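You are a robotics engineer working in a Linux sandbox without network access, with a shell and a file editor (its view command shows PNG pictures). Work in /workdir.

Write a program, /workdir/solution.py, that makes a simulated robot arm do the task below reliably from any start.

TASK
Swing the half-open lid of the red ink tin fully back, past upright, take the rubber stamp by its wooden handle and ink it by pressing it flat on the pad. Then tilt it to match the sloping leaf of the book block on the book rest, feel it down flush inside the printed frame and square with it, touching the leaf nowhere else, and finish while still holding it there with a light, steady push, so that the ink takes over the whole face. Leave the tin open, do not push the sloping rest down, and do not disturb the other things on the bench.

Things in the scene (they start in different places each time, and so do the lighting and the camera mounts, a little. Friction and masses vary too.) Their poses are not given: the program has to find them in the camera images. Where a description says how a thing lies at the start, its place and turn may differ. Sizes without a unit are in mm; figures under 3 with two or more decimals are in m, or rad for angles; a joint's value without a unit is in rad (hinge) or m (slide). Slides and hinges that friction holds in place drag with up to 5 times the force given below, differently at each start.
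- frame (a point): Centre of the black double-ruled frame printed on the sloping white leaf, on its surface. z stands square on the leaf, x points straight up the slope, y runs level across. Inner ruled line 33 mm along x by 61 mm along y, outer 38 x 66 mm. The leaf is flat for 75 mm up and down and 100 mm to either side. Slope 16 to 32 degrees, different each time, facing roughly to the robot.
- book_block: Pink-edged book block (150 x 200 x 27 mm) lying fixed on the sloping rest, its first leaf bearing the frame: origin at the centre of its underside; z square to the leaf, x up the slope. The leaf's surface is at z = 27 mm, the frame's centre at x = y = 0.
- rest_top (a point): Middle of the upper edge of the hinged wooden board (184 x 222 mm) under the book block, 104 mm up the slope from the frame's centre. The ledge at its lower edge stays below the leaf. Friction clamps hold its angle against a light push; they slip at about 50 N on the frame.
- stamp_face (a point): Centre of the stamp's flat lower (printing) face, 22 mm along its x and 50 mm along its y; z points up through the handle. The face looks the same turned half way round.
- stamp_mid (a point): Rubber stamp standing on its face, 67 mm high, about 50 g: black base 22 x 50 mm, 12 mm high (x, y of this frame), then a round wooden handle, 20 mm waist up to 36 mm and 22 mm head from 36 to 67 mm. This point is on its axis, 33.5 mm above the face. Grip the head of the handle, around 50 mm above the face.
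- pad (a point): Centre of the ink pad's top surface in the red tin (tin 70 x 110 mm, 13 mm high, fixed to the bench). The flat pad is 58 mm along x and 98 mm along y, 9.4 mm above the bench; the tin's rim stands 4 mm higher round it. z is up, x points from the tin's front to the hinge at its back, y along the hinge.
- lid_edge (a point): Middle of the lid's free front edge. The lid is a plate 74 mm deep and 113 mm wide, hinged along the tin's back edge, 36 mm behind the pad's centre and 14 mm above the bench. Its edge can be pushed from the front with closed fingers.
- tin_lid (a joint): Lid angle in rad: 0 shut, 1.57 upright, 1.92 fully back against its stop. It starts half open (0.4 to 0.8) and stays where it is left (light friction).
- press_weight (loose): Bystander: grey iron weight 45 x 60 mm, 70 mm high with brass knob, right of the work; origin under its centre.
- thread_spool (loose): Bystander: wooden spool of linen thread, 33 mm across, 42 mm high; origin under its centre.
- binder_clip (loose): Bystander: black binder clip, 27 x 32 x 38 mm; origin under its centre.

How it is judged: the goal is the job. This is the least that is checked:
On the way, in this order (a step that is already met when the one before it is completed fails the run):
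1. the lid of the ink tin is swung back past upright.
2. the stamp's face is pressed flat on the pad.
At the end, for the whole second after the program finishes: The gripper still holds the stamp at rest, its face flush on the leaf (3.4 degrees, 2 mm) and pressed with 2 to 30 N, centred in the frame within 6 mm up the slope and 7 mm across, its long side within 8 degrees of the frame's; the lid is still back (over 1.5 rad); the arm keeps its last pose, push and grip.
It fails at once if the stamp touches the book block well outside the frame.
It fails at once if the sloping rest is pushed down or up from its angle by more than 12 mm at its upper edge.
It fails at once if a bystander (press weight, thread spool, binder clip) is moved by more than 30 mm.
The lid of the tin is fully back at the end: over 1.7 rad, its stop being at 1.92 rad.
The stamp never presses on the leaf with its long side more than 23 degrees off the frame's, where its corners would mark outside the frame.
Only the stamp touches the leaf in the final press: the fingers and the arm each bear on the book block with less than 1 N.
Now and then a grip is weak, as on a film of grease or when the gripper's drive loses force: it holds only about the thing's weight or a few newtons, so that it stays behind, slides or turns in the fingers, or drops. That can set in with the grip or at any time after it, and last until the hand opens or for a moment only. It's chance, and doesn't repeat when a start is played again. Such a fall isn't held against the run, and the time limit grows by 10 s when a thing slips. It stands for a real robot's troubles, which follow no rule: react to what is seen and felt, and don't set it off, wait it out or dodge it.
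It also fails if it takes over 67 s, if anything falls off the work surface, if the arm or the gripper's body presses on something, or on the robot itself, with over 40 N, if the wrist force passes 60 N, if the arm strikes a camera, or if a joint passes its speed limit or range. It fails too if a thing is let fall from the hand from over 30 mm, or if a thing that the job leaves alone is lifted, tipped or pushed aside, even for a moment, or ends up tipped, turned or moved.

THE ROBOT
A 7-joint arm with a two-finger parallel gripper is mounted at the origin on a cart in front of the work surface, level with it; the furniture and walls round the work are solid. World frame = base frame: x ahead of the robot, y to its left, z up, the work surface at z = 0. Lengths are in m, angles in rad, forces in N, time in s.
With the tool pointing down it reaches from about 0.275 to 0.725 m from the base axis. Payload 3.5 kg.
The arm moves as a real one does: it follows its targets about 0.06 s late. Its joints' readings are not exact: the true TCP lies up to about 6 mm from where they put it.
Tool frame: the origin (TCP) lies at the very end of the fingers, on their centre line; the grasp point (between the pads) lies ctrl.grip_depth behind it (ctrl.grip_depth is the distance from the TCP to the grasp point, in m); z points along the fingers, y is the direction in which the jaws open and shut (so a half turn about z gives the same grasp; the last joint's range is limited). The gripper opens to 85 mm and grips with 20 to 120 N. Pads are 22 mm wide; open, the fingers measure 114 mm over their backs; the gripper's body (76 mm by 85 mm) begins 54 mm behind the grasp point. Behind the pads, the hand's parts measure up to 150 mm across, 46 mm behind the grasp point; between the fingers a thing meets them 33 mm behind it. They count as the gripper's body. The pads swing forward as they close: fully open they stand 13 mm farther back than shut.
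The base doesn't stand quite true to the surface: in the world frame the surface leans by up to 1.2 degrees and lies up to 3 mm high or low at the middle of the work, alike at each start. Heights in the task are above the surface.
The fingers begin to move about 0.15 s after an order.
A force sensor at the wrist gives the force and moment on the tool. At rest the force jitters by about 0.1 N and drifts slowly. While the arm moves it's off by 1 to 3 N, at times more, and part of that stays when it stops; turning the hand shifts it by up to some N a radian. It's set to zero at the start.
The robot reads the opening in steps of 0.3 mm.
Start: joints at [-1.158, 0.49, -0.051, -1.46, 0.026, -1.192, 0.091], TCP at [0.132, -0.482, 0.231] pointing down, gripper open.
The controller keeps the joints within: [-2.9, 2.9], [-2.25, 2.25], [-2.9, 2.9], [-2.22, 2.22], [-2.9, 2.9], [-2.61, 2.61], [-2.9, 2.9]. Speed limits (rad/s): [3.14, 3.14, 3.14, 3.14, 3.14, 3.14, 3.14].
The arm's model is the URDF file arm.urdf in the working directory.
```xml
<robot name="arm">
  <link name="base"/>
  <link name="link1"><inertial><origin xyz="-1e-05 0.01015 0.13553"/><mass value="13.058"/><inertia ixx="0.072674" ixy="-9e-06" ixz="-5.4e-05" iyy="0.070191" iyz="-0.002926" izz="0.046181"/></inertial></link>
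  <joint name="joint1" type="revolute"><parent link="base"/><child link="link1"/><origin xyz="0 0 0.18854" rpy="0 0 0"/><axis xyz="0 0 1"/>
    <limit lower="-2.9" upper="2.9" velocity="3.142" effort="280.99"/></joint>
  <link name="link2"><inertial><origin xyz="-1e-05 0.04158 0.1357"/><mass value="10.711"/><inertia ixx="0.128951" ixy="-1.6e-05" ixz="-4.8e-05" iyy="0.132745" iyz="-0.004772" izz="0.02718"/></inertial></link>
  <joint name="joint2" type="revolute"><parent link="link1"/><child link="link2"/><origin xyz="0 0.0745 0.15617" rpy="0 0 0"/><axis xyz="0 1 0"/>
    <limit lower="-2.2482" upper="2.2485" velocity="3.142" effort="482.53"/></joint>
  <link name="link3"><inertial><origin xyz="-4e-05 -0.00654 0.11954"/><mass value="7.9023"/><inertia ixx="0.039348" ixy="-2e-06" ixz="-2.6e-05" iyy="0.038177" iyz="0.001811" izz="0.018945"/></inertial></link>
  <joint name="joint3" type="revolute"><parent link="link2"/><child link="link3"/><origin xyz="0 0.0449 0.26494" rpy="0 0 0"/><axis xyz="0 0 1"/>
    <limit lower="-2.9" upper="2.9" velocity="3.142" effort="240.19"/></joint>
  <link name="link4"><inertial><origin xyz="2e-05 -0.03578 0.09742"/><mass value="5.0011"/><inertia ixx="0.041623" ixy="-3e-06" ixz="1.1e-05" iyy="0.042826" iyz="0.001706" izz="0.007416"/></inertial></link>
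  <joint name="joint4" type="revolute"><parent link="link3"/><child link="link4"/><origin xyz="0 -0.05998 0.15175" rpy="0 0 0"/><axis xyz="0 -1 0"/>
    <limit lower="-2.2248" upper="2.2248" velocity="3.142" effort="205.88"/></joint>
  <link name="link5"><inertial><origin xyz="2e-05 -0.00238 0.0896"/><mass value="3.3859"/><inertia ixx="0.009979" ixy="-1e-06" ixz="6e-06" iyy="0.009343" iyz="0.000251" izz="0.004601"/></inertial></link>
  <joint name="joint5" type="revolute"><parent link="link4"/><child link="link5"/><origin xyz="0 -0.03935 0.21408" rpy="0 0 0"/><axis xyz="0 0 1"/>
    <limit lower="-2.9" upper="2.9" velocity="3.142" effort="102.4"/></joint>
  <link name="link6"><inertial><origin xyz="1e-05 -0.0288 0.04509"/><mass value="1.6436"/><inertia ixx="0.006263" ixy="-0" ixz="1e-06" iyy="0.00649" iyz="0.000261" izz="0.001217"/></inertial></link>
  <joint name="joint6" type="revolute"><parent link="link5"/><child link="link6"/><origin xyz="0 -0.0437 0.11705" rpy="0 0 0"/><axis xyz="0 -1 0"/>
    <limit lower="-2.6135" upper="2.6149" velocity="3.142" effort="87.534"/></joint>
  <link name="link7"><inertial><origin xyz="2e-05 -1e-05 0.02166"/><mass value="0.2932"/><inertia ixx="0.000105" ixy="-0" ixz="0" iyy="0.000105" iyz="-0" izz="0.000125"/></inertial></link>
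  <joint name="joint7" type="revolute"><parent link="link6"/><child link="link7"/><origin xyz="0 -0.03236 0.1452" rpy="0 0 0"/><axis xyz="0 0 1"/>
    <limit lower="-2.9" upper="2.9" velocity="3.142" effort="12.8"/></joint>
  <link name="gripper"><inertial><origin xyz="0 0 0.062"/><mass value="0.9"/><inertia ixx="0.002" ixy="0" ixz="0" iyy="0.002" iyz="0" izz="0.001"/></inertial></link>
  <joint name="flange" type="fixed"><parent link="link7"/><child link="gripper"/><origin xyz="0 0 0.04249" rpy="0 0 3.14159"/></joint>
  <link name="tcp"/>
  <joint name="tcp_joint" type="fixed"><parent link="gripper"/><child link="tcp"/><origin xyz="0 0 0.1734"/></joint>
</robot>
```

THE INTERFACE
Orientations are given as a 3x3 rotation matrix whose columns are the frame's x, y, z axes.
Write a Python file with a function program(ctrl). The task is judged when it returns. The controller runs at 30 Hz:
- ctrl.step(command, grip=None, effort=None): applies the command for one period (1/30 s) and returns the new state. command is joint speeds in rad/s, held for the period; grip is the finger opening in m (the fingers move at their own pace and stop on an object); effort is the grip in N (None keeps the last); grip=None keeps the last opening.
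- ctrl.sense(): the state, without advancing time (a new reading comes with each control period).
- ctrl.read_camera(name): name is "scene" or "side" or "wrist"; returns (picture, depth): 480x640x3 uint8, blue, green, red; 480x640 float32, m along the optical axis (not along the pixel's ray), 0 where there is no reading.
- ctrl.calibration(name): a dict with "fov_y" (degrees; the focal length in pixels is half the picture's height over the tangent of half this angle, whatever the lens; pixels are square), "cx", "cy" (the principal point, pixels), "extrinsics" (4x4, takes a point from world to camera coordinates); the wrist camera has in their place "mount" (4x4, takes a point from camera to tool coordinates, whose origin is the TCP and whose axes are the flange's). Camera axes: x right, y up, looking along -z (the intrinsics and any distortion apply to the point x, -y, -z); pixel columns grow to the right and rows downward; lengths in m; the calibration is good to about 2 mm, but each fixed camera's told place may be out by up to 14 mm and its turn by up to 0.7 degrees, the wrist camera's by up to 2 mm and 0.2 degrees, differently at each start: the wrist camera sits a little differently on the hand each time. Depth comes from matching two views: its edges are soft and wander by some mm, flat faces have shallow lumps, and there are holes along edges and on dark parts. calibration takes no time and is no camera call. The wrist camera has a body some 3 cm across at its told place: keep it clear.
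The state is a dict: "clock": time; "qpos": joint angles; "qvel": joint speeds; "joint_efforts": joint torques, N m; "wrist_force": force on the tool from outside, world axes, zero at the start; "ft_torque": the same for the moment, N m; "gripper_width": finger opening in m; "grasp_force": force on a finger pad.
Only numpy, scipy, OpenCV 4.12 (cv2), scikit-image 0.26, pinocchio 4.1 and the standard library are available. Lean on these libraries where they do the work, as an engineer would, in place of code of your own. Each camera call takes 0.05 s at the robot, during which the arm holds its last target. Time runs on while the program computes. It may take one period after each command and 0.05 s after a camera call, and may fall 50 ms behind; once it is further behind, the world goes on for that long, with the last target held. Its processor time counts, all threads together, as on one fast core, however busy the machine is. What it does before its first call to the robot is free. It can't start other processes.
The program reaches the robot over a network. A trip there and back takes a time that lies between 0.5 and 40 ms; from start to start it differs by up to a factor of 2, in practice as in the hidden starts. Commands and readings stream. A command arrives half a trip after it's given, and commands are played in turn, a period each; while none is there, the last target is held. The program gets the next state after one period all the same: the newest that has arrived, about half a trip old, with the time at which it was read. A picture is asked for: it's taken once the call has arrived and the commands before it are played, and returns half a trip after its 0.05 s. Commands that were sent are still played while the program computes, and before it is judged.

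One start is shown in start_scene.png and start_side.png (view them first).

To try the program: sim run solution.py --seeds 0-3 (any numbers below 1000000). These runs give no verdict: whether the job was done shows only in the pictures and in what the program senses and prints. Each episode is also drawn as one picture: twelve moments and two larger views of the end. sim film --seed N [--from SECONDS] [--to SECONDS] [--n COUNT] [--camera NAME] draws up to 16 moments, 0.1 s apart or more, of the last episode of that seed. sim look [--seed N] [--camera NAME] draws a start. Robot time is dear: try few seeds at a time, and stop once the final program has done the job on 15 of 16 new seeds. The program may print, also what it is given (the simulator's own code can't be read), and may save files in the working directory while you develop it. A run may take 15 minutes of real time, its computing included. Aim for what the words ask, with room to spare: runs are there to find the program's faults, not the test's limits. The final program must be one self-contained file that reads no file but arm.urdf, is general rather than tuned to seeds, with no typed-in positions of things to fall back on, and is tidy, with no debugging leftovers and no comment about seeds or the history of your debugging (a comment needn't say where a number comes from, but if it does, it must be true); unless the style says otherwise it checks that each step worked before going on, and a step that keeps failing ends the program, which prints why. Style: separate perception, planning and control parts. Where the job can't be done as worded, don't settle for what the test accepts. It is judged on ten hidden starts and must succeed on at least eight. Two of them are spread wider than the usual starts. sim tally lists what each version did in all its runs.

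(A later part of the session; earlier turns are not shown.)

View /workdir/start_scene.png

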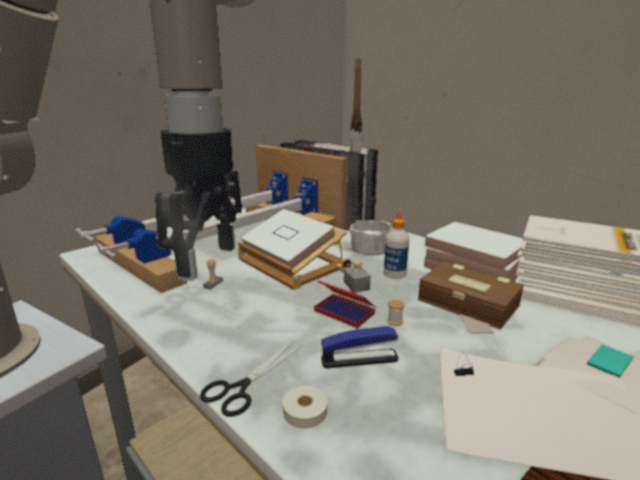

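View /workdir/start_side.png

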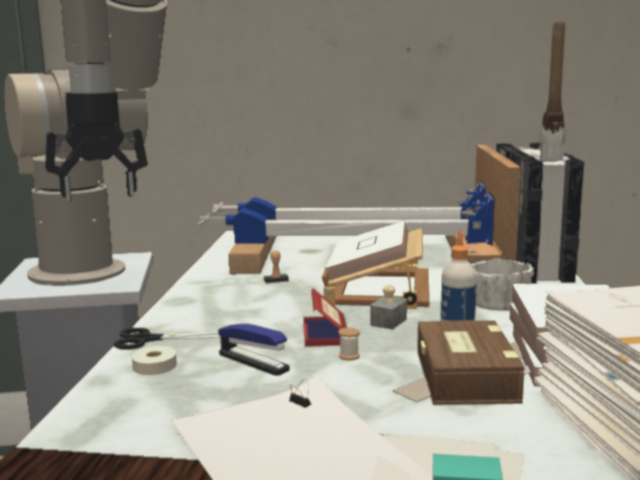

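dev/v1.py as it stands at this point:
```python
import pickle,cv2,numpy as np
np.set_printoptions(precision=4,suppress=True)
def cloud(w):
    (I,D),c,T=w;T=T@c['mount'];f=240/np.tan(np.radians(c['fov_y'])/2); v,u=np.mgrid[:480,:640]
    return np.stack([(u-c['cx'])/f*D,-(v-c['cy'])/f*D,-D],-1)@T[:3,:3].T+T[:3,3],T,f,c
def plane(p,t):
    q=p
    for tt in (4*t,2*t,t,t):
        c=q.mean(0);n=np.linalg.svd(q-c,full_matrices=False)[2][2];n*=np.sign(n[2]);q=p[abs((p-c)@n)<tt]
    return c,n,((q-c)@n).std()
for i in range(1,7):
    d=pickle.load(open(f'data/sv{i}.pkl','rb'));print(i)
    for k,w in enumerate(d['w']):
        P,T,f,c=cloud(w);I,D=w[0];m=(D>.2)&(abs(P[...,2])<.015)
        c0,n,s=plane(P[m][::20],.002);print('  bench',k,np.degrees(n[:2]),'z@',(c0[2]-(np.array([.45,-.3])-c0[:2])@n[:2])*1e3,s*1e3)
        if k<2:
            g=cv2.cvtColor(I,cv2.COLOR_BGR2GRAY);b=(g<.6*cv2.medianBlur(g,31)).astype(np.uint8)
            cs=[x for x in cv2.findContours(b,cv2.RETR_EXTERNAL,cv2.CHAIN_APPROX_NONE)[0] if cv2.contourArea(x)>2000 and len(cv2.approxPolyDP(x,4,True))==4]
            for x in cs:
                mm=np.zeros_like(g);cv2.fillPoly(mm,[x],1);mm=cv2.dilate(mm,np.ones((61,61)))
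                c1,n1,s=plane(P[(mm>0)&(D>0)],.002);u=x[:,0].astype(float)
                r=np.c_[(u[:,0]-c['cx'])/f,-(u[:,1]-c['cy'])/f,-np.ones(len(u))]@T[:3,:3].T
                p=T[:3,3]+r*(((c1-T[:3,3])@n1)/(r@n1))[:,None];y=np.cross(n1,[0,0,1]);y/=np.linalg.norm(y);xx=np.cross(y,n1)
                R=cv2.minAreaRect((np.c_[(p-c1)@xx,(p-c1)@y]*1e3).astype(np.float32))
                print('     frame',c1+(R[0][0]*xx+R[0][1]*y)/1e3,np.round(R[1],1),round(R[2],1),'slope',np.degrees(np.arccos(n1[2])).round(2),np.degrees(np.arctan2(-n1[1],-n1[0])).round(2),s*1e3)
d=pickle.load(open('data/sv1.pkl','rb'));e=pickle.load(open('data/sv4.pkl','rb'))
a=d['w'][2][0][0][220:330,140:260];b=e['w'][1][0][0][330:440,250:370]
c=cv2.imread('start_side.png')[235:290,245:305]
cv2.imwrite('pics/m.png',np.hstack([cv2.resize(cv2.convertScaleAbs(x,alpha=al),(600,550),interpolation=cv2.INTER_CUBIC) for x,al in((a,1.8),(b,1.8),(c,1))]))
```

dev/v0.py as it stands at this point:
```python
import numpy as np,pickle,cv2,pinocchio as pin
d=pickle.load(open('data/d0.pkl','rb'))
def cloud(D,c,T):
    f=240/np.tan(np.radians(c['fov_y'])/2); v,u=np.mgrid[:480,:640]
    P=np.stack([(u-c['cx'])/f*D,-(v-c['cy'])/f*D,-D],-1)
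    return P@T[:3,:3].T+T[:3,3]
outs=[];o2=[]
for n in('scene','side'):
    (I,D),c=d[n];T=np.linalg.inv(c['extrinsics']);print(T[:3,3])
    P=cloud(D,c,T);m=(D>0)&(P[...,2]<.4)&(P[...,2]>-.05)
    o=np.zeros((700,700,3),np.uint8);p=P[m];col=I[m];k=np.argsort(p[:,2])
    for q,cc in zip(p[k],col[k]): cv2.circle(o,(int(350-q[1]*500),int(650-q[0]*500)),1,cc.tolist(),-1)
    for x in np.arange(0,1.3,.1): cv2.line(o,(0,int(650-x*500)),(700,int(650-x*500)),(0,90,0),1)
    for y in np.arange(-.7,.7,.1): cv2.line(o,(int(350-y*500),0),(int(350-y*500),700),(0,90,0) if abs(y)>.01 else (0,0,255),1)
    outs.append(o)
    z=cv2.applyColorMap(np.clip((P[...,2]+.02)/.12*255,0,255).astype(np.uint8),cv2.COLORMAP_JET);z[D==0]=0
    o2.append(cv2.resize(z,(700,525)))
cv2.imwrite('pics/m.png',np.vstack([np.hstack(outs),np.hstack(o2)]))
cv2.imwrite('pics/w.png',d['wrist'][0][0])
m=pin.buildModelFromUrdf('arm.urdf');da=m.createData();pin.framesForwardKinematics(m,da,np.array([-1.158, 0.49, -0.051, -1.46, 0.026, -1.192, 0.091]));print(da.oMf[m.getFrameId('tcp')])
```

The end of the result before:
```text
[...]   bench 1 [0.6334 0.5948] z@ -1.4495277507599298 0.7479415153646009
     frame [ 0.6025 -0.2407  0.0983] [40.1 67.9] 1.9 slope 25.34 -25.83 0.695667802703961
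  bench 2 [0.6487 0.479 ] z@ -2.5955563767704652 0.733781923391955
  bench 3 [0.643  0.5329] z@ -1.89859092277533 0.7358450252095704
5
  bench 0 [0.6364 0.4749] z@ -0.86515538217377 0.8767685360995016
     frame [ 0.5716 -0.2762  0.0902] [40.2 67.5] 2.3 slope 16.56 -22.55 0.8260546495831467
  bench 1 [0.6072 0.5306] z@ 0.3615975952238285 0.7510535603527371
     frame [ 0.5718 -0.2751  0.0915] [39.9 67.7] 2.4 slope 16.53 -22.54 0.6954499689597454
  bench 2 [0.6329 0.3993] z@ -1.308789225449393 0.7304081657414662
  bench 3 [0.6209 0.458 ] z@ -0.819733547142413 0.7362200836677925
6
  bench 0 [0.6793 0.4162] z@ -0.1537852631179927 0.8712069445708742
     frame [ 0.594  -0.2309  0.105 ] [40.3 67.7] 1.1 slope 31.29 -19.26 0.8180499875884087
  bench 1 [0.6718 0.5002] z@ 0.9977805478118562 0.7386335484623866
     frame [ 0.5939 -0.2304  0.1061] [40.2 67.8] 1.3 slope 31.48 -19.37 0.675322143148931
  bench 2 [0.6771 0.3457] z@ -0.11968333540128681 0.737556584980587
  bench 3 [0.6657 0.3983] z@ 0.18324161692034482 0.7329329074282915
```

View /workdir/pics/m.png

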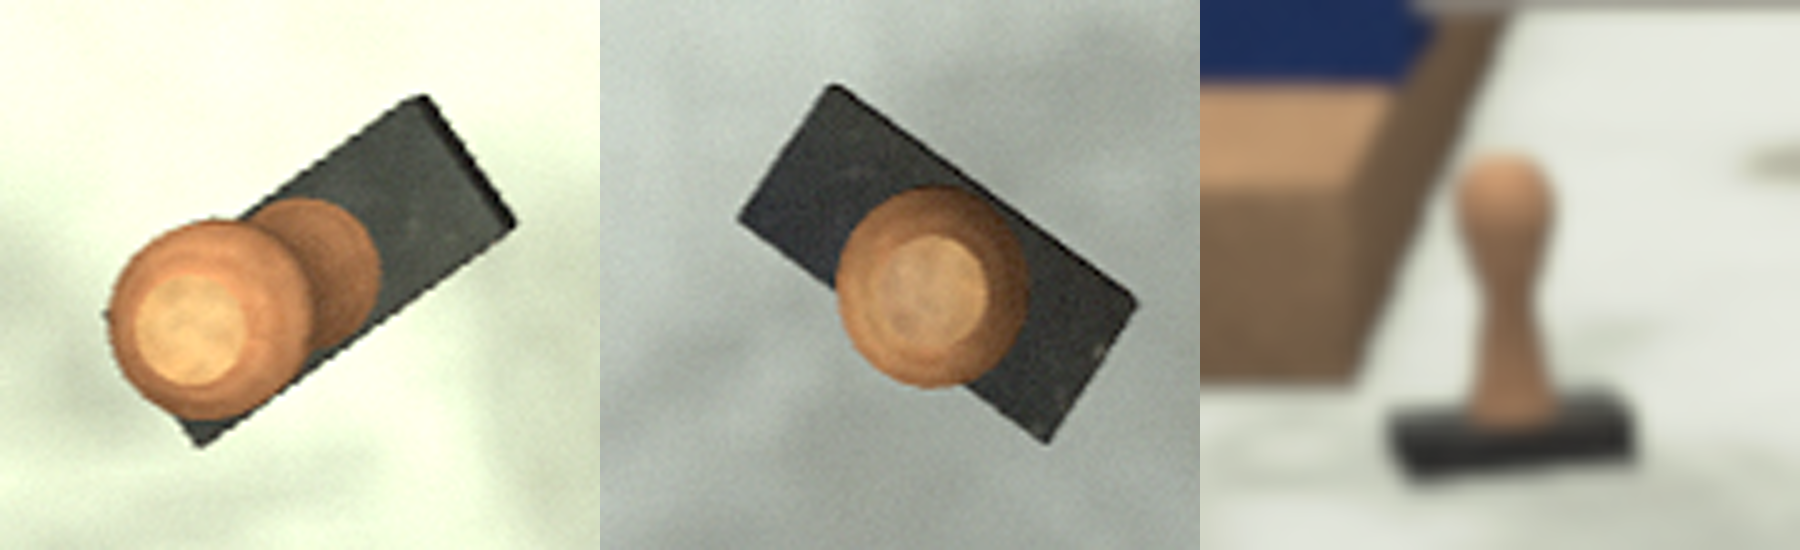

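```bash
cd /workdir; cat > solution.py <<'E'
"""Open the ink tin, ink the rubber stamp and press it into the frame on the sloping leaf."""
import cv2
import numpy as np
import pinocchio as pin
from scipy.optimize import least_squares
from scipy.spatial.transform import Rotation

cv2.setNumThreads(1)

DT = 1 / 30
UP = np.array([0.0, 0.0, 1.0])
FLIP = np.diag([1.0, -1.0, -1.0, 1.0])
LID_DEPTH, LID_WIDTH, LID_STOP = 0.074, 0.113, 1.92
HINGE = np.array([0.036, 0.0, 0.0046])
PAD_HEIGHT = 0.0094
GRIP_HEIGHT = 0.050


class Failure(Exception):
    pass


def unit(v):
    return v / np.linalg.norm(v)


def pose(origin, z, x):
    z = unit(np.asarray(z, float))
    y = unit(np.cross(z, x))
    T = np.eye(4)
    T[:3] = np.column_stack([np.cross(y, z), y, z, origin])
    return T


def shift(x=0.0, y=0.0, z=0.0):
    T = np.eye(4)
    T[:3, 3] = x, y, z
    return T


def turn(x=0.0, y=0.0, z=0.0):
    T = np.eye(4)
    T[:3, :3] = pin.exp3(np.array([x, y, z], float))
    return T


def apply(T, points):
    return points @ T[:3, :3].T + T[:3, 3]


inv = np.linalg.inv


class View:
    def __init__(self, picture, depth, calibration, camera):
        self.picture, self.depth, self.camera = picture, depth, camera
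        self.focal = depth.shape[0] / 2 / np.tan(np.radians(calibration["fov_y"]) / 2)
        self.centre = np.array([calibration["cx"], calibration["cy"]])
        u = ((np.arange(depth.shape[1]) - self.centre[0]) / self.focal).astype(np.float32)
        v = ((self.centre[1] - np.arange(depth.shape[0])) / self.focal).astype(np.float32)
        local = cv2.merge([depth * u, depth * v[:, None], -depth])
        self.points = cv2.transform(local, camera[:3])
        self.valid = depth > 0
        self.hue, self.saturation, self.value = cv2.split(cv2.cvtColor(picture, cv2.COLOR_BGR2HSV))

    def project(self, points):
        p = apply(inv(self.camera), points)
        return self.centre + self.focal * p[..., :2] * [1, -1] / -p[..., 2:]

    def rays(self, pixels):
        xy = (pixels - self.centre) * [1, -1] / self.focal
        return np.column_stack([xy, -np.ones(len(xy))]) @ self.camera[:3, :3].T

    def on_plane(self, pixels, plane):
        rays, eye = self.rays(pixels), self.camera[:3, 3]
        return eye + rays * ((plane[:3, 3] - eye) @ plane[:3, 2] / (rays @ plane[:3, 2]))[:, None]

    def local(self, T):
        return cv2.transform(self.points, inv(T)[:3])

    def red(self):
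        return ((self.hue < 6) | (self.hue > 168)) & (self.saturation > 120) & (self.value > 25)

    def wood(self):
        return (self.hue > 4) & (self.hue < 24) & (self.saturation > 70) & (self.value > 25)


def blobs(mask, least):
    n, labels, stats, _ = cv2.connectedComponentsWithStats(mask.astype(np.uint8))
    order = 1 + np.argsort(-stats[1:, cv2.CC_STAT_AREA])
    return (labels == i for i in order if stats[i, cv2.CC_STAT_AREA] >= least)


def pixels_of(mask):
    return np.argwhere(mask)[:, ::-1].astype(float)


def thin(points, most):
    return points[::max(1, len(points) // most)].astype(float)


def fit_plane(points, tolerance=0.002):
    points = thin(points, 2000)
    if len(points) < 30:
        raise Failure("too few depth readings to fit a plane")
    triples = points[np.random.default_rng(0).integers(len(points), size=(60, 3))]
    normals = np.cross(triples[:, 1] - triples[:, 0], triples[:, 2] - triples[:, 0])
    size = np.linalg.norm(normals, axis=1)
    near = np.abs(points @ normals.T - np.sum(normals * triples[:, 0], axis=1)) < tolerance * size
    inside = near[:, near.sum(axis=0).argmax()]
    for _ in range(3):
        centre = points[inside].mean(axis=0)
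        normal = np.linalg.eigh(np.cov(points[inside].T))[1][:, 0]
        inside = np.abs((points - centre) @ normal) < tolerance
    return pose(centre, normal * np.sign(normal[2]), [1, 0, 0])


def fit_rectangle(points, plane):
    flat = apply(inv(plane), points)[:, :2]
    centre, size, angle = cv2.minAreaRect((flat * 1000).astype(np.float32))
    angle = np.radians(angle) + (np.pi / 2 if size[0] > size[1] else 0)
    return plane @ shift(*np.array(centre) / 1000) @ turn(z=angle), np.sort(size) / 1000


def facing(T, direction):
    return T if T[:3, 0] @ direction >= 0 else T @ turn(z=np.pi)


def find_bench(view):
    return fit_plane(view.points[view.valid & (np.abs(view.points[..., 2]) < 0.02)])


def find_frame(view):
    grey = cv2.cvtColor(view.picture, cv2.COLOR_BGR2GRAY)
    paper = cv2.morphologyEx(grey, cv2.MORPH_CLOSE, np.ones((21, 21), np.uint8))
    ink = (grey < 0.6 * paper).astype(np.uint8)
    for outline in cv2.findContours(ink, cv2.RETR_LIST, cv2.CHAIN_APPROX_NONE)[0]:
        area = cv2.contourArea(outline, oriented=True)
        if -area < 800 or -area < 0.9 * cv2.contourArea(cv2.convexHull(outline)):
            continue
        middle = outline.mean(axis=0)
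        around = np.zeros_like(ink)
        cv2.fillConvexPoly(around, cv2.convexHull((middle + 2.2 * (outline - middle)).astype(np.int32)), 1)
        leaf = fit_plane(view.points[(around > 0) & view.valid])
        frame, size = fit_rectangle(view.on_plane(outline[:, 0], leaf), leaf)
        if 0.15 < np.arccos(leaf[2, 2]) < 0.75 and np.abs(size - [0.039, 0.067]).max() < 0.005:
            return facing(frame, UP)
    raise Failure("the printed frame is not in view")


def find_tin(view, bench):
    height = view.local(bench)[..., 2]
    for blob in blobs(view.red() & view.valid & (height > 0.017) & (height < 0.09), 500):
        lid = fit_plane(view.points[blob])
        top = view.red() & view.valid & (np.abs(view.local(lid)[..., 2]) < 0.003) & (height > 0.011)
        top = cv2.morphologyEx(top.astype(np.uint8), cv2.MORPH_OPEN, np.ones((3, 3), np.uint8))
        top = max(blobs(top, 300), key=lambda b: np.count_nonzero(b & blob), default=blob)
        lid, size = fit_rectangle(view.on_plane(pixels_of(top), lid), lid)
        print("lid size", size)
        if np.abs(size - [LID_DEPTH, LID_WIDTH]).max() > 0.012:
            continue
        lid = facing(lid, -bench[:3, 2])
        hinge = apply(lid, np.array([LID_DEPTH / 2, 0, -0.002]))
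        pad = pose(hinge, bench[:3, 2], np.cross(lid[:3, 1], bench[:3, 2])) @ shift(*-HINGE)
        print("pad height", apply(inv(bench), pad[:3, 3])[2])
        pad = pad @ shift(z=PAD_HEIGHT - apply(inv(bench), pad[:3, 3])[2])
        return pad, np.arccos(lid[:3, 2] @ bench[:3, 2])
    raise Failure("the red tin is not in view")


def lid_angle(view, pad):
    x, y, z = cv2.split(view.local(pad @ shift(*HINGE)))
    reach = np.hypot(x, z)
    lid = view.valid & (np.abs(y) < 0.045) & (z > 0.012) & (reach > 0.035) & (reach < LID_DEPTH)
    if lid.sum() < 200:
        raise Failure("the lid is not in view")
    return float(np.median(np.arctan2(z[lid], -x[lid])))


def find_stamp(view, bench):
    local = view.local(bench)
    height = local[..., 2]
    for blob in blobs(view.valid & view.wood() & (height > 0.056) & (height < 0.075), 100):
        head = local[blob][:, :2]
        centre = head.mean(axis=0)
        if np.percentile(np.linalg.norm(head - centre, axis=1), 95) > 0.016:
            continue
        distance = np.hypot(local[..., 0] - centre[0], local[..., 1] - centre[1])
        around = view.valid & (distance > 0.016) & (distance < 0.032)
        if np.percentile(height[around], 70) > 0.02:
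            continue
        base = view.valid & (distance < 0.032) & (height > 0.008) & (height < 0.016) & ~view.wood()
        base &= view.value < 0.6 * np.percentile(view.value[around], 75)
        if base.sum() < 50:
            continue
        top = bench @ shift(*centre, 0.012)
        p = view.on_plane(pixels_of(base), top)
        rect, size = fit_rectangle(np.vstack([p, 2 * top[:3, 3] - p]), top)
        print("base size", size)
        return rect @ shift(z=-0.012)
    raise Failure("the stamp is not in view")


class Kinematics:
    def __init__(self):
        self.model = pin.buildModelFromUrdf("arm.urdf")
        self.data = self.model.createData()
        self.tcp = self.model.getFrameId("tcp")
        self.limit = np.array([2.9, 2.24, 2.9, 2.22, 2.9, 2.61, 2.9]) - 0.03

    def forward(self, q):
        pin.framesForwardKinematics(self.model, self.data, q)
        return self.data.oMf[self.tcp].homogeneous

    def inverse(self, T, q):
        q = q.copy()
        for _ in range(60):
            now = self.forward(q)
            error = np.concatenate([T[:3, 3] - now[:3, 3], pin.log3(T[:3, :3] @ now[:3, :3].T)])
            if np.abs(error).max() < 2e-6:
                break
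            J = pin.computeFrameJacobian(self.model, self.data, q, self.tcp, pin.LOCAL_WORLD_ALIGNED)
            J[:, 2] *= 0.3
            step = J.T @ np.linalg.solve(J @ J.T + 1e-5 * np.eye(6), error)
            step[2] *= 0.3
            q = np.clip(q + step * min(1, 0.3 / np.abs(step).max()), -self.limit, self.limit)
        if np.abs(error).max() > 5e-4:
            raise Failure("a pose is out of the arm's reach")
        return q


def ease(steps):
    s = np.arange(1, steps + 1) / steps
    return s ** 3 * (10 - 15 * s + 6 * s * s)


def between(A, B, s):
    T = np.eye(4)
    T[:3, :3] = A[:3, :3] @ pin.exp3(s * pin.log3(A[:3, :3].T @ B[:3, :3]))
    T[:3, 3] = A[:3, 3] + s * (B[:3, 3] - A[:3, 3])
    return T


class Arm:
    def __init__(self, ctrl):
        self.kin = Kinematics()
        self.ctrl = ctrl
        self.mount = ctrl.calibration("wrist")["mount"]
        self.state = ctrl.sense()
        self.q = np.array(self.state["qpos"])
        self.grip = self.effort = None

    @property
    def tool(self):
        return self.kin.forward(self.q)

    def step(self, q):
        speed = (q - self.q) / DT
        speed *= min(1, 2.2 / (np.abs(speed).max() + 1e-9))
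        self.q = self.q + speed * DT
        self.state = self.ctrl.step(speed, grip=self.grip, effort=self.effort)

    def step_to(self, T):
        self.step(self.kin.inverse(T, self.q))

    def wait(self, seconds):
        for _ in range(round(seconds / DT)):
            self.step(self.q)

    def move(self, T, speed=0.3):
        A = self.tool
        angle = np.linalg.norm(pin.log3(A[:3, :3].T @ T[:3, :3]))
        seconds = 0.3 + max(np.linalg.norm(T[:3, 3] - A[:3, 3]) / speed, angle / 1.1)
        for s in ease(round(seconds / DT)):
            self.step_to(between(A, T, s))

    def look(self):
        self.wait(0.17)
        picture, depth = self.ctrl.read_camera("wrist")
        self.state = self.ctrl.sense()
        self.q = np.array(self.state["qpos"])
        return View(picture, depth, self.ctrl.calibration("wrist"), self.tool @ self.mount)

    def force(self):
        f = []
        for _ in range(6):
            self.step(self.q)
            f.append(self.state["wrist_force"])
        return np.mean(f, axis=0)

    def press(self, n, force, depth):
        self.wait(0.2)
        f0 = self.force()
        T = self.tool
        d = 0
        while (self.state["wrist_force"] - f0) @ n < 2 and d < depth:
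            d += 0.008 * DT
            self.step_to(shift(*-n * d) @ T)
        for _ in range(45):
            d += np.clip((force - (self.state["wrist_force"] - f0) @ n) * 0.0003, -0.004, 0.004) * DT
            self.step_to(shift(*-n * d) @ T)
        print("pressed", d, self.state["wrist_force"] - f0, self.state["clock"])
        return shift(*-n * d) @ T


def viewpoint(target, mount, distance, lean=0.0):
    """Tool pose that puts the target's origin on the optical axis; lean is the tool's pitch from target z."""
    T = target @ turn(y=-lean) @ FLIP
    return T @ shift(*-apply(mount, np.array([0, 0, -distance])))


def upright(p):
    return pose(p, UP, [p[0], p[1], 0])


def program(ctrl):
    arm = Arm(ctrl)
    arm.move(viewpoint(upright(np.array([.47, -.28, 0])), arm.mount, .56, .2))
    view = arm.look()
    bench = find_bench(view)
    frame = find_frame(view)
    pad, angle = find_tin(view, bench)
    stamp = find_stamp(view, bench)
    print(frame[:3, 3], pad[:3, 3], angle, stamp[:3, 3], arm.state["clock"])
    arm.move(viewpoint(frame, arm.mount, .27))
    frame = find_frame(arm.look())
    arm.move(viewpoint(pad @ shift(z=.03), arm.mount, .28, .1))
    view = arm.look()
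    bench = find_bench(view)
    pad, angle = find_tin(view, bench)
    print(frame[:3, 3], pad[:3, 3], angle, lid_angle(view, pad))
    hinge = pad @ shift(*HINGE)

    def pusher(a, gap=0.0):
        r = LID_DEPTH
        below = np.interp(a, [0.4, 1.4], [0.018, 0.010])
        z = r * np.sin(a) - below
        x = -r * np.cos(a) if a < np.pi / 2 else -z / np.tan(a)
        return hinge @ shift(x - 0.012 - gap, 0, z) @ FLIP
    arm.grip, arm.effort = 0.0, 40
    arm.move(shift(z=.04) @ pusher(angle, .012))
    arm.move(pusher(angle, .012), .15)
    arm.look()
    arm.move(pusher(angle), .05)
    for s in ease(70):
        arm.step_to(pusher(angle + s * (1.8 - angle)))
    f0 = arm.force()
    for a in np.arange(1.8, 2.05, .006):
        arm.step_to(pusher(a))
        if (f0 - arm.state["wrist_force"]) @ pad[:3, 0] > 3:
            break
    print("stop at", a, arm.state["clock"])
    arm.move(pusher(a, .015))
    arm.grip = 0.05
    arm.move(viewpoint(pad @ shift(.03, 0, .03), arm.mount, .26, .3))
    print("lid", lid_angle(arm.look(), pad))
    stamp = facing(stamp, stamp[:3, 3])
    arm.move(viewpoint(stamp @ shift(z=.03), arm.mount, .25, 0))
    view = arm.look()
    bench = find_bench(view)
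    stamp = facing(find_stamp(view, bench), stamp[:3, 0])
    print(stamp[:3, 3])
    hold = shift(z=GRIP_HEIGHT - ctrl.grip_depth) @ FLIP
    arm.move(stamp @ shift(z=.05) @ hold)
    arm.look()
    arm.move(stamp @ hold, .12)
    arm.look()
    arm.grip, arm.effort = 0.0, 60
    arm.wait(.8)
    arm.look()
    print(arm.state)
    arm.move(stamp @ shift(z=.12) @ hold)
    arm.look()
    arm.move(pad @ shift(z=.11) @ hold)
    arm.move(pad @ shift(z=.008) @ hold)
    arm.look()
    arm.press(pad[:3, 2], 10, .02)
    arm.look()
    arm.move(pad @ shift(z=.13) @ hold)
    arm.move(frame @ shift(z=.05) @ hold)
    arm.look()
    arm.move(frame @ shift(z=.008) @ hold, .12)
    arm.look()
    T = arm.press(frame[:3, 2], 10, .02)
    face = T @ inv(hold)
    for k in range(2):
        for s in np.arange(90) / 90:
            r = [0, 0, 0]
            r[k] = 0.02 * np.sin(2 * np.pi * s)
            face = face @ shift(z=-np.clip((10 - (arm.state["wrist_force"]) @ frame[:3, 2]) * 0.0003, -0.004, 0.004) * DT)
            arm.step_to(face @ turn(*r) @ hold)
    arm.look()
E
cat > dev/rec.py <<'E'
import pickle, numpy as np, importlib.util, traceback
spec=importlib.util.spec_from_file_location('sol','solution.py');S=importlib.util.module_from_spec(spec);spec.loader.exec_module(S)
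class W:
    def __init__(s,c): s.c=c;s.log=[];s.pics=[];s.grip_depth=c.grip_depth
    def step(s,v,grip=None,effort=None):
        r=s.c.step(v,grip=grip,effort=effort);s.log.append((np.array(v),grip,r));return r
    def sense(s): return s.c.sense()
    def calibration(s,n): return s.c.calibration(n)
    def read_camera(s,n):
        r=s.c.read_camera(n);s.pics.append((n,r,s.c.calibration(n),s.c.sense()));return r
def program(ctrl):
    w=W(ctrl)
    try: S.program(w)
    except Exception: print(traceback.format_exc())
    finally:
        name='data/r_%d.pkl'%(int(abs(ctrl.calibration('scene')['extrinsics'][0,3])*1e7));print(name)
        pickle.dump((w.log,w.pics),open(name,'wb'))
E
cat > dev/t0.py <<'E'
import sys;sys.path.insert(0,'.')
from solution import *
import pickle,time
np.set_printoptions(precision=4,suppress=True)
for i in range(1,7):
    d=pickle.load(open(f'data/sv{i}.pkl','rb'));(I,D),c,T=d['w'][0];t=time.process_time()
    v=View(I,D,c,T@c['mount']);b=find_bench(v);f=find_frame(v);p,a=find_tin(v,b);s=find_stamp(v,b);print(i,f[:3,3],p[:3,3],p[:3,0],a,lid_angle(v,p),s[:3,3],s[:3,0],time.process_time()-t)
E
python3 dev/t0.py
```

```text
lid size [0.073  0.1131]
pad height 0.009055863102291483
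Traceback (most recent call last):
  File "/workdir/dev/t0.py", line 7, in <module>
    v=View(I,D,c,T@c['mount']);b=find_bench(v);f=find_frame(v);p,a=find_tin(v,b);s=find_stamp(v,b);print(i,f[:3,3],p[:3,3],p[:3,0],a,lid_angle(v,p),s[:3,3],s[:3,0],time.process_time()-t)
                                                                                   ~~~~~~~~~~^^^^^
  File "/workdir/solution.py", line 201, in find_stamp
    raise Failure("the stamp is not in view")
solution.Failure: the stamp is not in view
```

```bash
cd /workdir; cat > dev/t1.py <<'E'
import sys;sys.path.insert(0,'.')
from solution import *
import pickle,time
np.set_printoptions(precision=4,suppress=True)
for i in range(1,7):
    d=pickle.load(open(f'data/sv{i}.pkl','rb'));(I,D),c,T=d['w'][0]
    v=View(I,D,c,T@c['mount']);b=find_bench(v);L=v.local(b);h=L[...,2]
    print(i,'bench',np.median(I[v.valid&(abs(h)<.003)],0))
    for bl in blobs(v.valid&(h>.056)&(h<.075)&(v.saturation>50),60):
        p=L[bl][:,:2];c=p.mean(0);r=np.percentile(np.linalg.norm(p-c,axis=1),95)
        if r<.02:
            dd=np.hypot(L[...,0]-c[0],L[...,1]-c[1]);ar=v.valid&(dd>.016)&(dd<.032);ba=ar&(h>.008)&(h<.016)
            print('  ',bl.sum(),r,np.percentile(v.hue[bl],[5,50,95]),np.percentile(v.saturation[bl],[5,50,95]),np.percentile(v.value[bl],[5,50,95]),np.percentile(h[ar],[30,70]),np.percentile(v.value[ar],75),ba.sum() and np.percentile(v.value[ba],[10,50,90]))
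E
python3 dev/t1.py
```

```text
1 bench [101. 116. 112.]
   352 0.010096151 [13. 14. 18.] [109. 122. 130.] [ 83.55 113.   129.  ] [0.4354 0.4639] 63.5 [45. 52. 61.]
   351 0.011023003 [18. 20. 24.] [ 81.5 100.  106. ] [ 59. 109. 124.] [0.012  0.0395] 85.5 [38.  42.  68.2]
   253 0.014031637 [115. 117. 120.] [ 78.2 111.  122. ] [44. 69. 73.] [0.0006 0.0366] 118.0 [ 38.  44. 123.]
2 bench [105. 117. 124.]
   343 0.009867107 [13. 14. 15.] [122.1 134.  141. ] [ 81.1 101.  143. ] [0.0013 0.4553] 139.0 [34.8 42.  49. ]
   214 0.015468504 [117. 118. 120.] [127.  141.  156.7] [46.95 75.   79.35] [0.0007 0.0377] 126.0 [ 24.  33. 132.]
3 bench [133. 125. 120.]
   415 0.010769494 [13. 14. 15.] [ 91. 120. 128.] [ 93.7 120.  134. ] [-0.0004  0.001 ] 121.0 [28.  49.  94.2]
   342 0.0107771745 [18. 24. 26.] [56. 70. 94.] [ 56. 122. 138.] [0.0116 0.0392] 95.0 [31. 36. 40.]
   222 0.013680005 [117. 118. 119.] [136.   152.   159.95] [65. 88. 91.] [0.0007 0.0366] 134.0 [ 35.  41. 139.]
4 bench [106. 111. 107.]
   467 0.01169622 [18. 22. 25.] [ 65.  91. 108.] [ 71.3 109.  125. ] [0.0264 0.0398] 77.0 [16.  35.  94.3]
   350 0.010032961 [12. 14. 16.] [107. 133. 148.] [ 53.45 103.5  124.  ] [-0.0002  0.0016] 110.0 [30.  36.  43.5]
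   152 0.011291112 [116. 118. 119.] [141.75 154.   164.45] [66. 71. 75.] [0.0005 0.0381] 115.0 [ 21.  29. 119.]
   65 0.0081720175 [108.2 114.  120. ] [159.8 222.  255. ] [17.2 22.  25. ] [0.0009 0.1023] 128.0 [ 29.9  35.5 124. ]
5 bench [138. 126. 119.]
   396 0.010848181 [13. 14. 16.] [ 88.   132.   144.25] [ 77.75 119.5  133.  ] [-0.0002  0.0013] 138.0 [24. 44. 99.]
   335 0.012091035 [18. 26. 28.] [ 52.  70. 111.] [ 45. 119. 138.] [0.011  0.0392] 97.0 [16. 23. 44.]
   149 0.012631247 [117. 118. 119.] [148.4 164.  175. ] [52.8 91.  94. ] [0.0005 0.0263] 140.0 [ 26.  34. 145.]
6 bench [127. 120. 118.]
   351 0.010169088 [12. 13. 14.] [100. 128. 137.] [ 98. 122. 137.] [-0.0001  0.0014] 142.0 [36.3 44.  90. ]
   337 0.018971434 [15. 17. 17.] [ 98.6 108.  116. ] [128.  139.  151.2] [0.038  0.0965] 154.0 [ 95.4 115.  136.4]
   205 0.00976727 [18. 20. 22.] [ 72.   89.  104.8] [ 54.2 120.  138. ] [0.003  0.0388] 115.0 [22.1 29.  34.9]
   203 0.014375714 [117. 118. 120.] [149. 157. 169.] [55.2 85.  88. ] [0.0007 0.0363] 132.0 [ 23.  32. 135.]
   78 0.007517342 [109. 112. 115.] [181.8 218.  255. ] [29. 33. 40.] [0.0013 0.1009] 147.0 [41.7 47.  60.2]
```

```bash
cd /workdir; python3 - <<'E'
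s=open('solution.py').read()
s=s.replace("around = view.valid & (distance > 0.016)","around = view.valid & (height < 0.15) & (distance > 0.016)")
s=s.replace("""        self.hue, self.saturation, self.value = cv2.split(cv2.cvtColor(picture, cv2.COLOR_BGR2HSV))
""","""        self.hue, self.saturation, self.value = cv2.split(cv2.cvtColor(balanced(picture), cv2.COLOR_BGR2HSV))
""")
s=s.replace("class View:","""def balanced(picture):
    sample = picture[::8, ::8].reshape(-1, 3).astype(float)
    brightest = sample.max(axis=1)
    pale = (sample.min(axis=1) > 0.65 * brightest) & (brightest > 0.6 * np.percentile(brightest, 90))
    white = np.median(sample[pale], axis=0) if pale.sum() > 50 else np.full(3, 128.0)
    return cv2.transform(picture, np.diag(128 / white))


class View:""")
open('solution.py','w').write(s)
E
python3 dev/t0.py && sim run dev/rec.py --seeds 1
```

```text
lid size [0.0727 0.1126]
pad height 0.009170373052691742
base size [0.0221 0.0498]
1 [ 0.5783 -0.2196  0.093 ] [ 0.4097 -0.4374  0.0086] [ 0.9998  0.0185 -0.0123] 0.5215447802817138 0.5569100379943848 [ 0.3842 -0.3115 -0.0015] [ 0.946   0.3239 -0.014 ] 0.04367059699999998
lid size [0.073  0.1108]
pad height 0.009455000324369998
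base size [0.0216 0.0503]
2 [ 0.5643 -0.2662  0.0921] [ 0.3055 -0.3187  0.0115] [ 0.9958  0.0903 -0.012 ] 0.6886816070543151 0.7287317514419556 [ 0.4065 -0.3518  0.0011] [-0.6673  0.7448  0.0027] 0.0415912759999999
lid size [0.0756 0.1113]
pad height 0.00978517907451803
base size [0.0223 0.0495]
3 [ 0.6047 -0.2403  0.0968] [ 0.4361 -0.2135  0.0061] [ 0.9877  0.1556 -0.013 ] 0.7924605610542302 0.8381171226501465 [ 0.514  -0.4861 -0.0021] [ 0.9498  0.3125 -0.0138] 0.04479889699999995
lid size [0.0742 0.113 ]
pad height 0.009247695231361512
base size [0.0224 0.0507]
4 [ 0.6023 -0.2417  0.097 ] [ 0.4393 -0.4094  0.008 ] [ 0.9955 -0.0937 -0.0105] 0.5701523757267183 0.6078280210494995 [ 0.4805 -0.2053 -0.0039] [-0.5969  0.8023 -0.0008] 0.07286146800000015
lid size [0.0737 0.1109]
pad height 0.009576989697916833
base size [0.0225 0.054 ]
5 [ 0.5717 -0.2762  0.0902] [ 0.3648 -0.3095  0.0095] [ 0.983  -0.1834 -0.0093] 0.7537912168902116 0.7977263927459717 [ 0.4683 -0.5028  0.0006] [-0.9844  0.1759  0.0094] 0.07052814699999987
lid size [0.0748 0.1109]
pad height 0.010308852419010212
base size [0.0219 0.0523]
6 [ 0.594  -0.2309  0.105 ] [ 0.4264 -0.3804  0.0101] [ 0.9974  0.071  -0.0123] 0.7224095594361667 0.7750520706176758 [ 0.3441 -0.2473  0.0007] [ 0.1199  0.9928 -0.0086] 0.04300234599999997
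seed 1: ran (34.51 s, 0.05 s of it while the program computed)
  peaks (forces smoothed over 0.04 s; joint_speed as a share of its limit): {'wrist_N': 21.14, 'joint_speed': 0.44}
  printed:
    lid size [0.07280725 0.11217374]
    pad height 0.00919382973533788
    base size [0.02376625 0.0497958 ]
    [ 0.5783135  -0.22036331  0.09305457] [ 0.40968272 -0.43816529  0.0088494 ] 0.5222774993025863 [ 0.38522649 -0.31196004 -0.00128972] 1.9667
    lid size [0.07295164 0.11221085]
    pad height 0.009261950667700154
    [ 0.57822081 -0.21953127  0.09452782] [ 0.40808736 -0.43546207  0.00911606] 0.5192717471659655 0.5569903254508972
    stop at 1.9500000000000002 10.0917
    lid 1.9387108087539673
    base size [0.02566152 0.05002982]
    [ 0.38417862 -0.30904434 -0.00077022]
    {'clock': 14.9917, 'qpos': array([-0.56599289,  0.74388474,  0.0182549 , -1.7257422 , -0.03743876,
           -0.67827816, -0.82295171]), 'qvel': array([-0.00137712,  0.00013648, -0.00093525, -0.00023584,  0.00076206,
            0.0006092 ,  0.00084699]), 'joint_efforts': array([ -4.64516879, -87.11052554, -11.11249495,  10.54230474,
            -2.78170062,   0.97998479,   0.25872853]), 'wrist_force': array([0.29385272, 1.94997289, 1.4169767 ]), 'ft_torque': array([ 0.2462738 , -0.04540581,  0.01003684]), 'grasp_force': 58.39051344373729, 'gripper_width': 0.017799000000000002}
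    pressed 0.00934835790667641 [-0.95899825  3.45820202  9.80881391] 20.6
    pressed 0.007150961113937019 [-4.59331756  2.41359511  8.86083844] 26.8917
    data/r_6085584.pkl
seed 1 drawn, picture: /workdir/pics/film_8_1.png
1 run
```

View /workdir/pics/film_8_1.png

```bash
cd /workdir; cat > dev/pics.py <<'E'
import pickle,cv2,numpy as np,sys
log,pics=pickle.load(open(sys.argv[1],'rb'))
a=int(sys.argv[2]) if len(sys.argv)>2 else 0
P=[p for p in pics if p[0]=='wrist'][a:a+12]
I=[cv2.putText(cv2.convertScaleAbs(p[1][0],alpha=1.5),'%d t=%.1f'%(a+i,p[3]['clock']),(5,25),0,.8,(0,0,255),2) for i,p in enumerate(P)]
while len(I)%3: I.append(I[0]*0)
cv2.imwrite('pics/m.png',np.vstack([np.hstack(I[i:i+3]) for i in range(0,len(I),3)]))
print(len(pics))
E
python3 dev/pics.py data/r_6085584.pkl 3; python3 -c "import matplotlib"
```

View /workdir/pics/m.png

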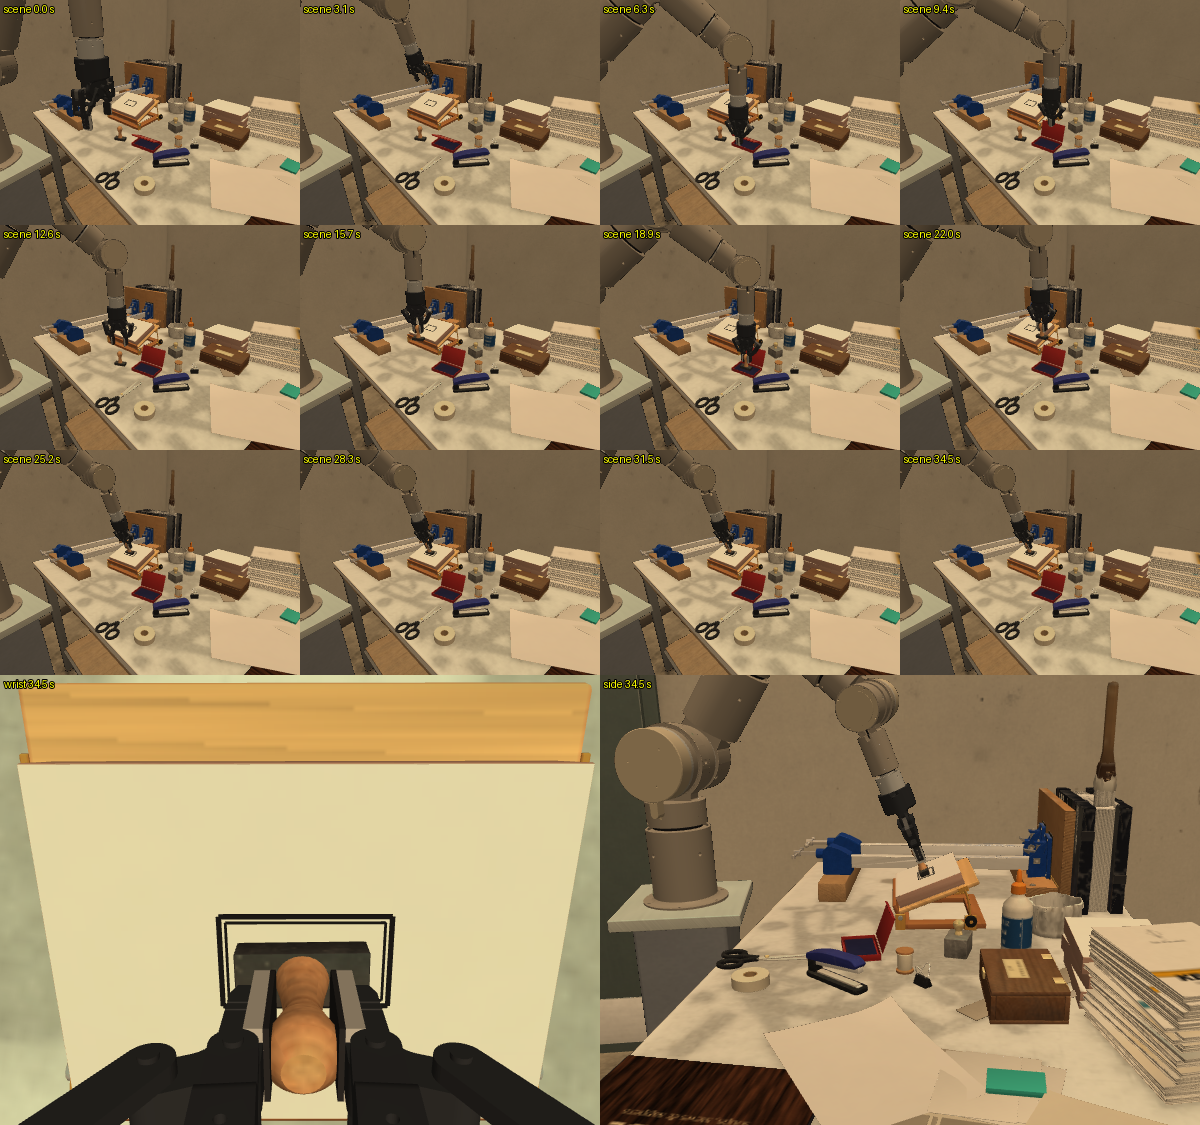

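```text
15
Traceback (most recent call last):
  File "<string>", line 1, in <module>
    import matplotlib
ModuleNotFoundError: No module named 'matplotlib'
```

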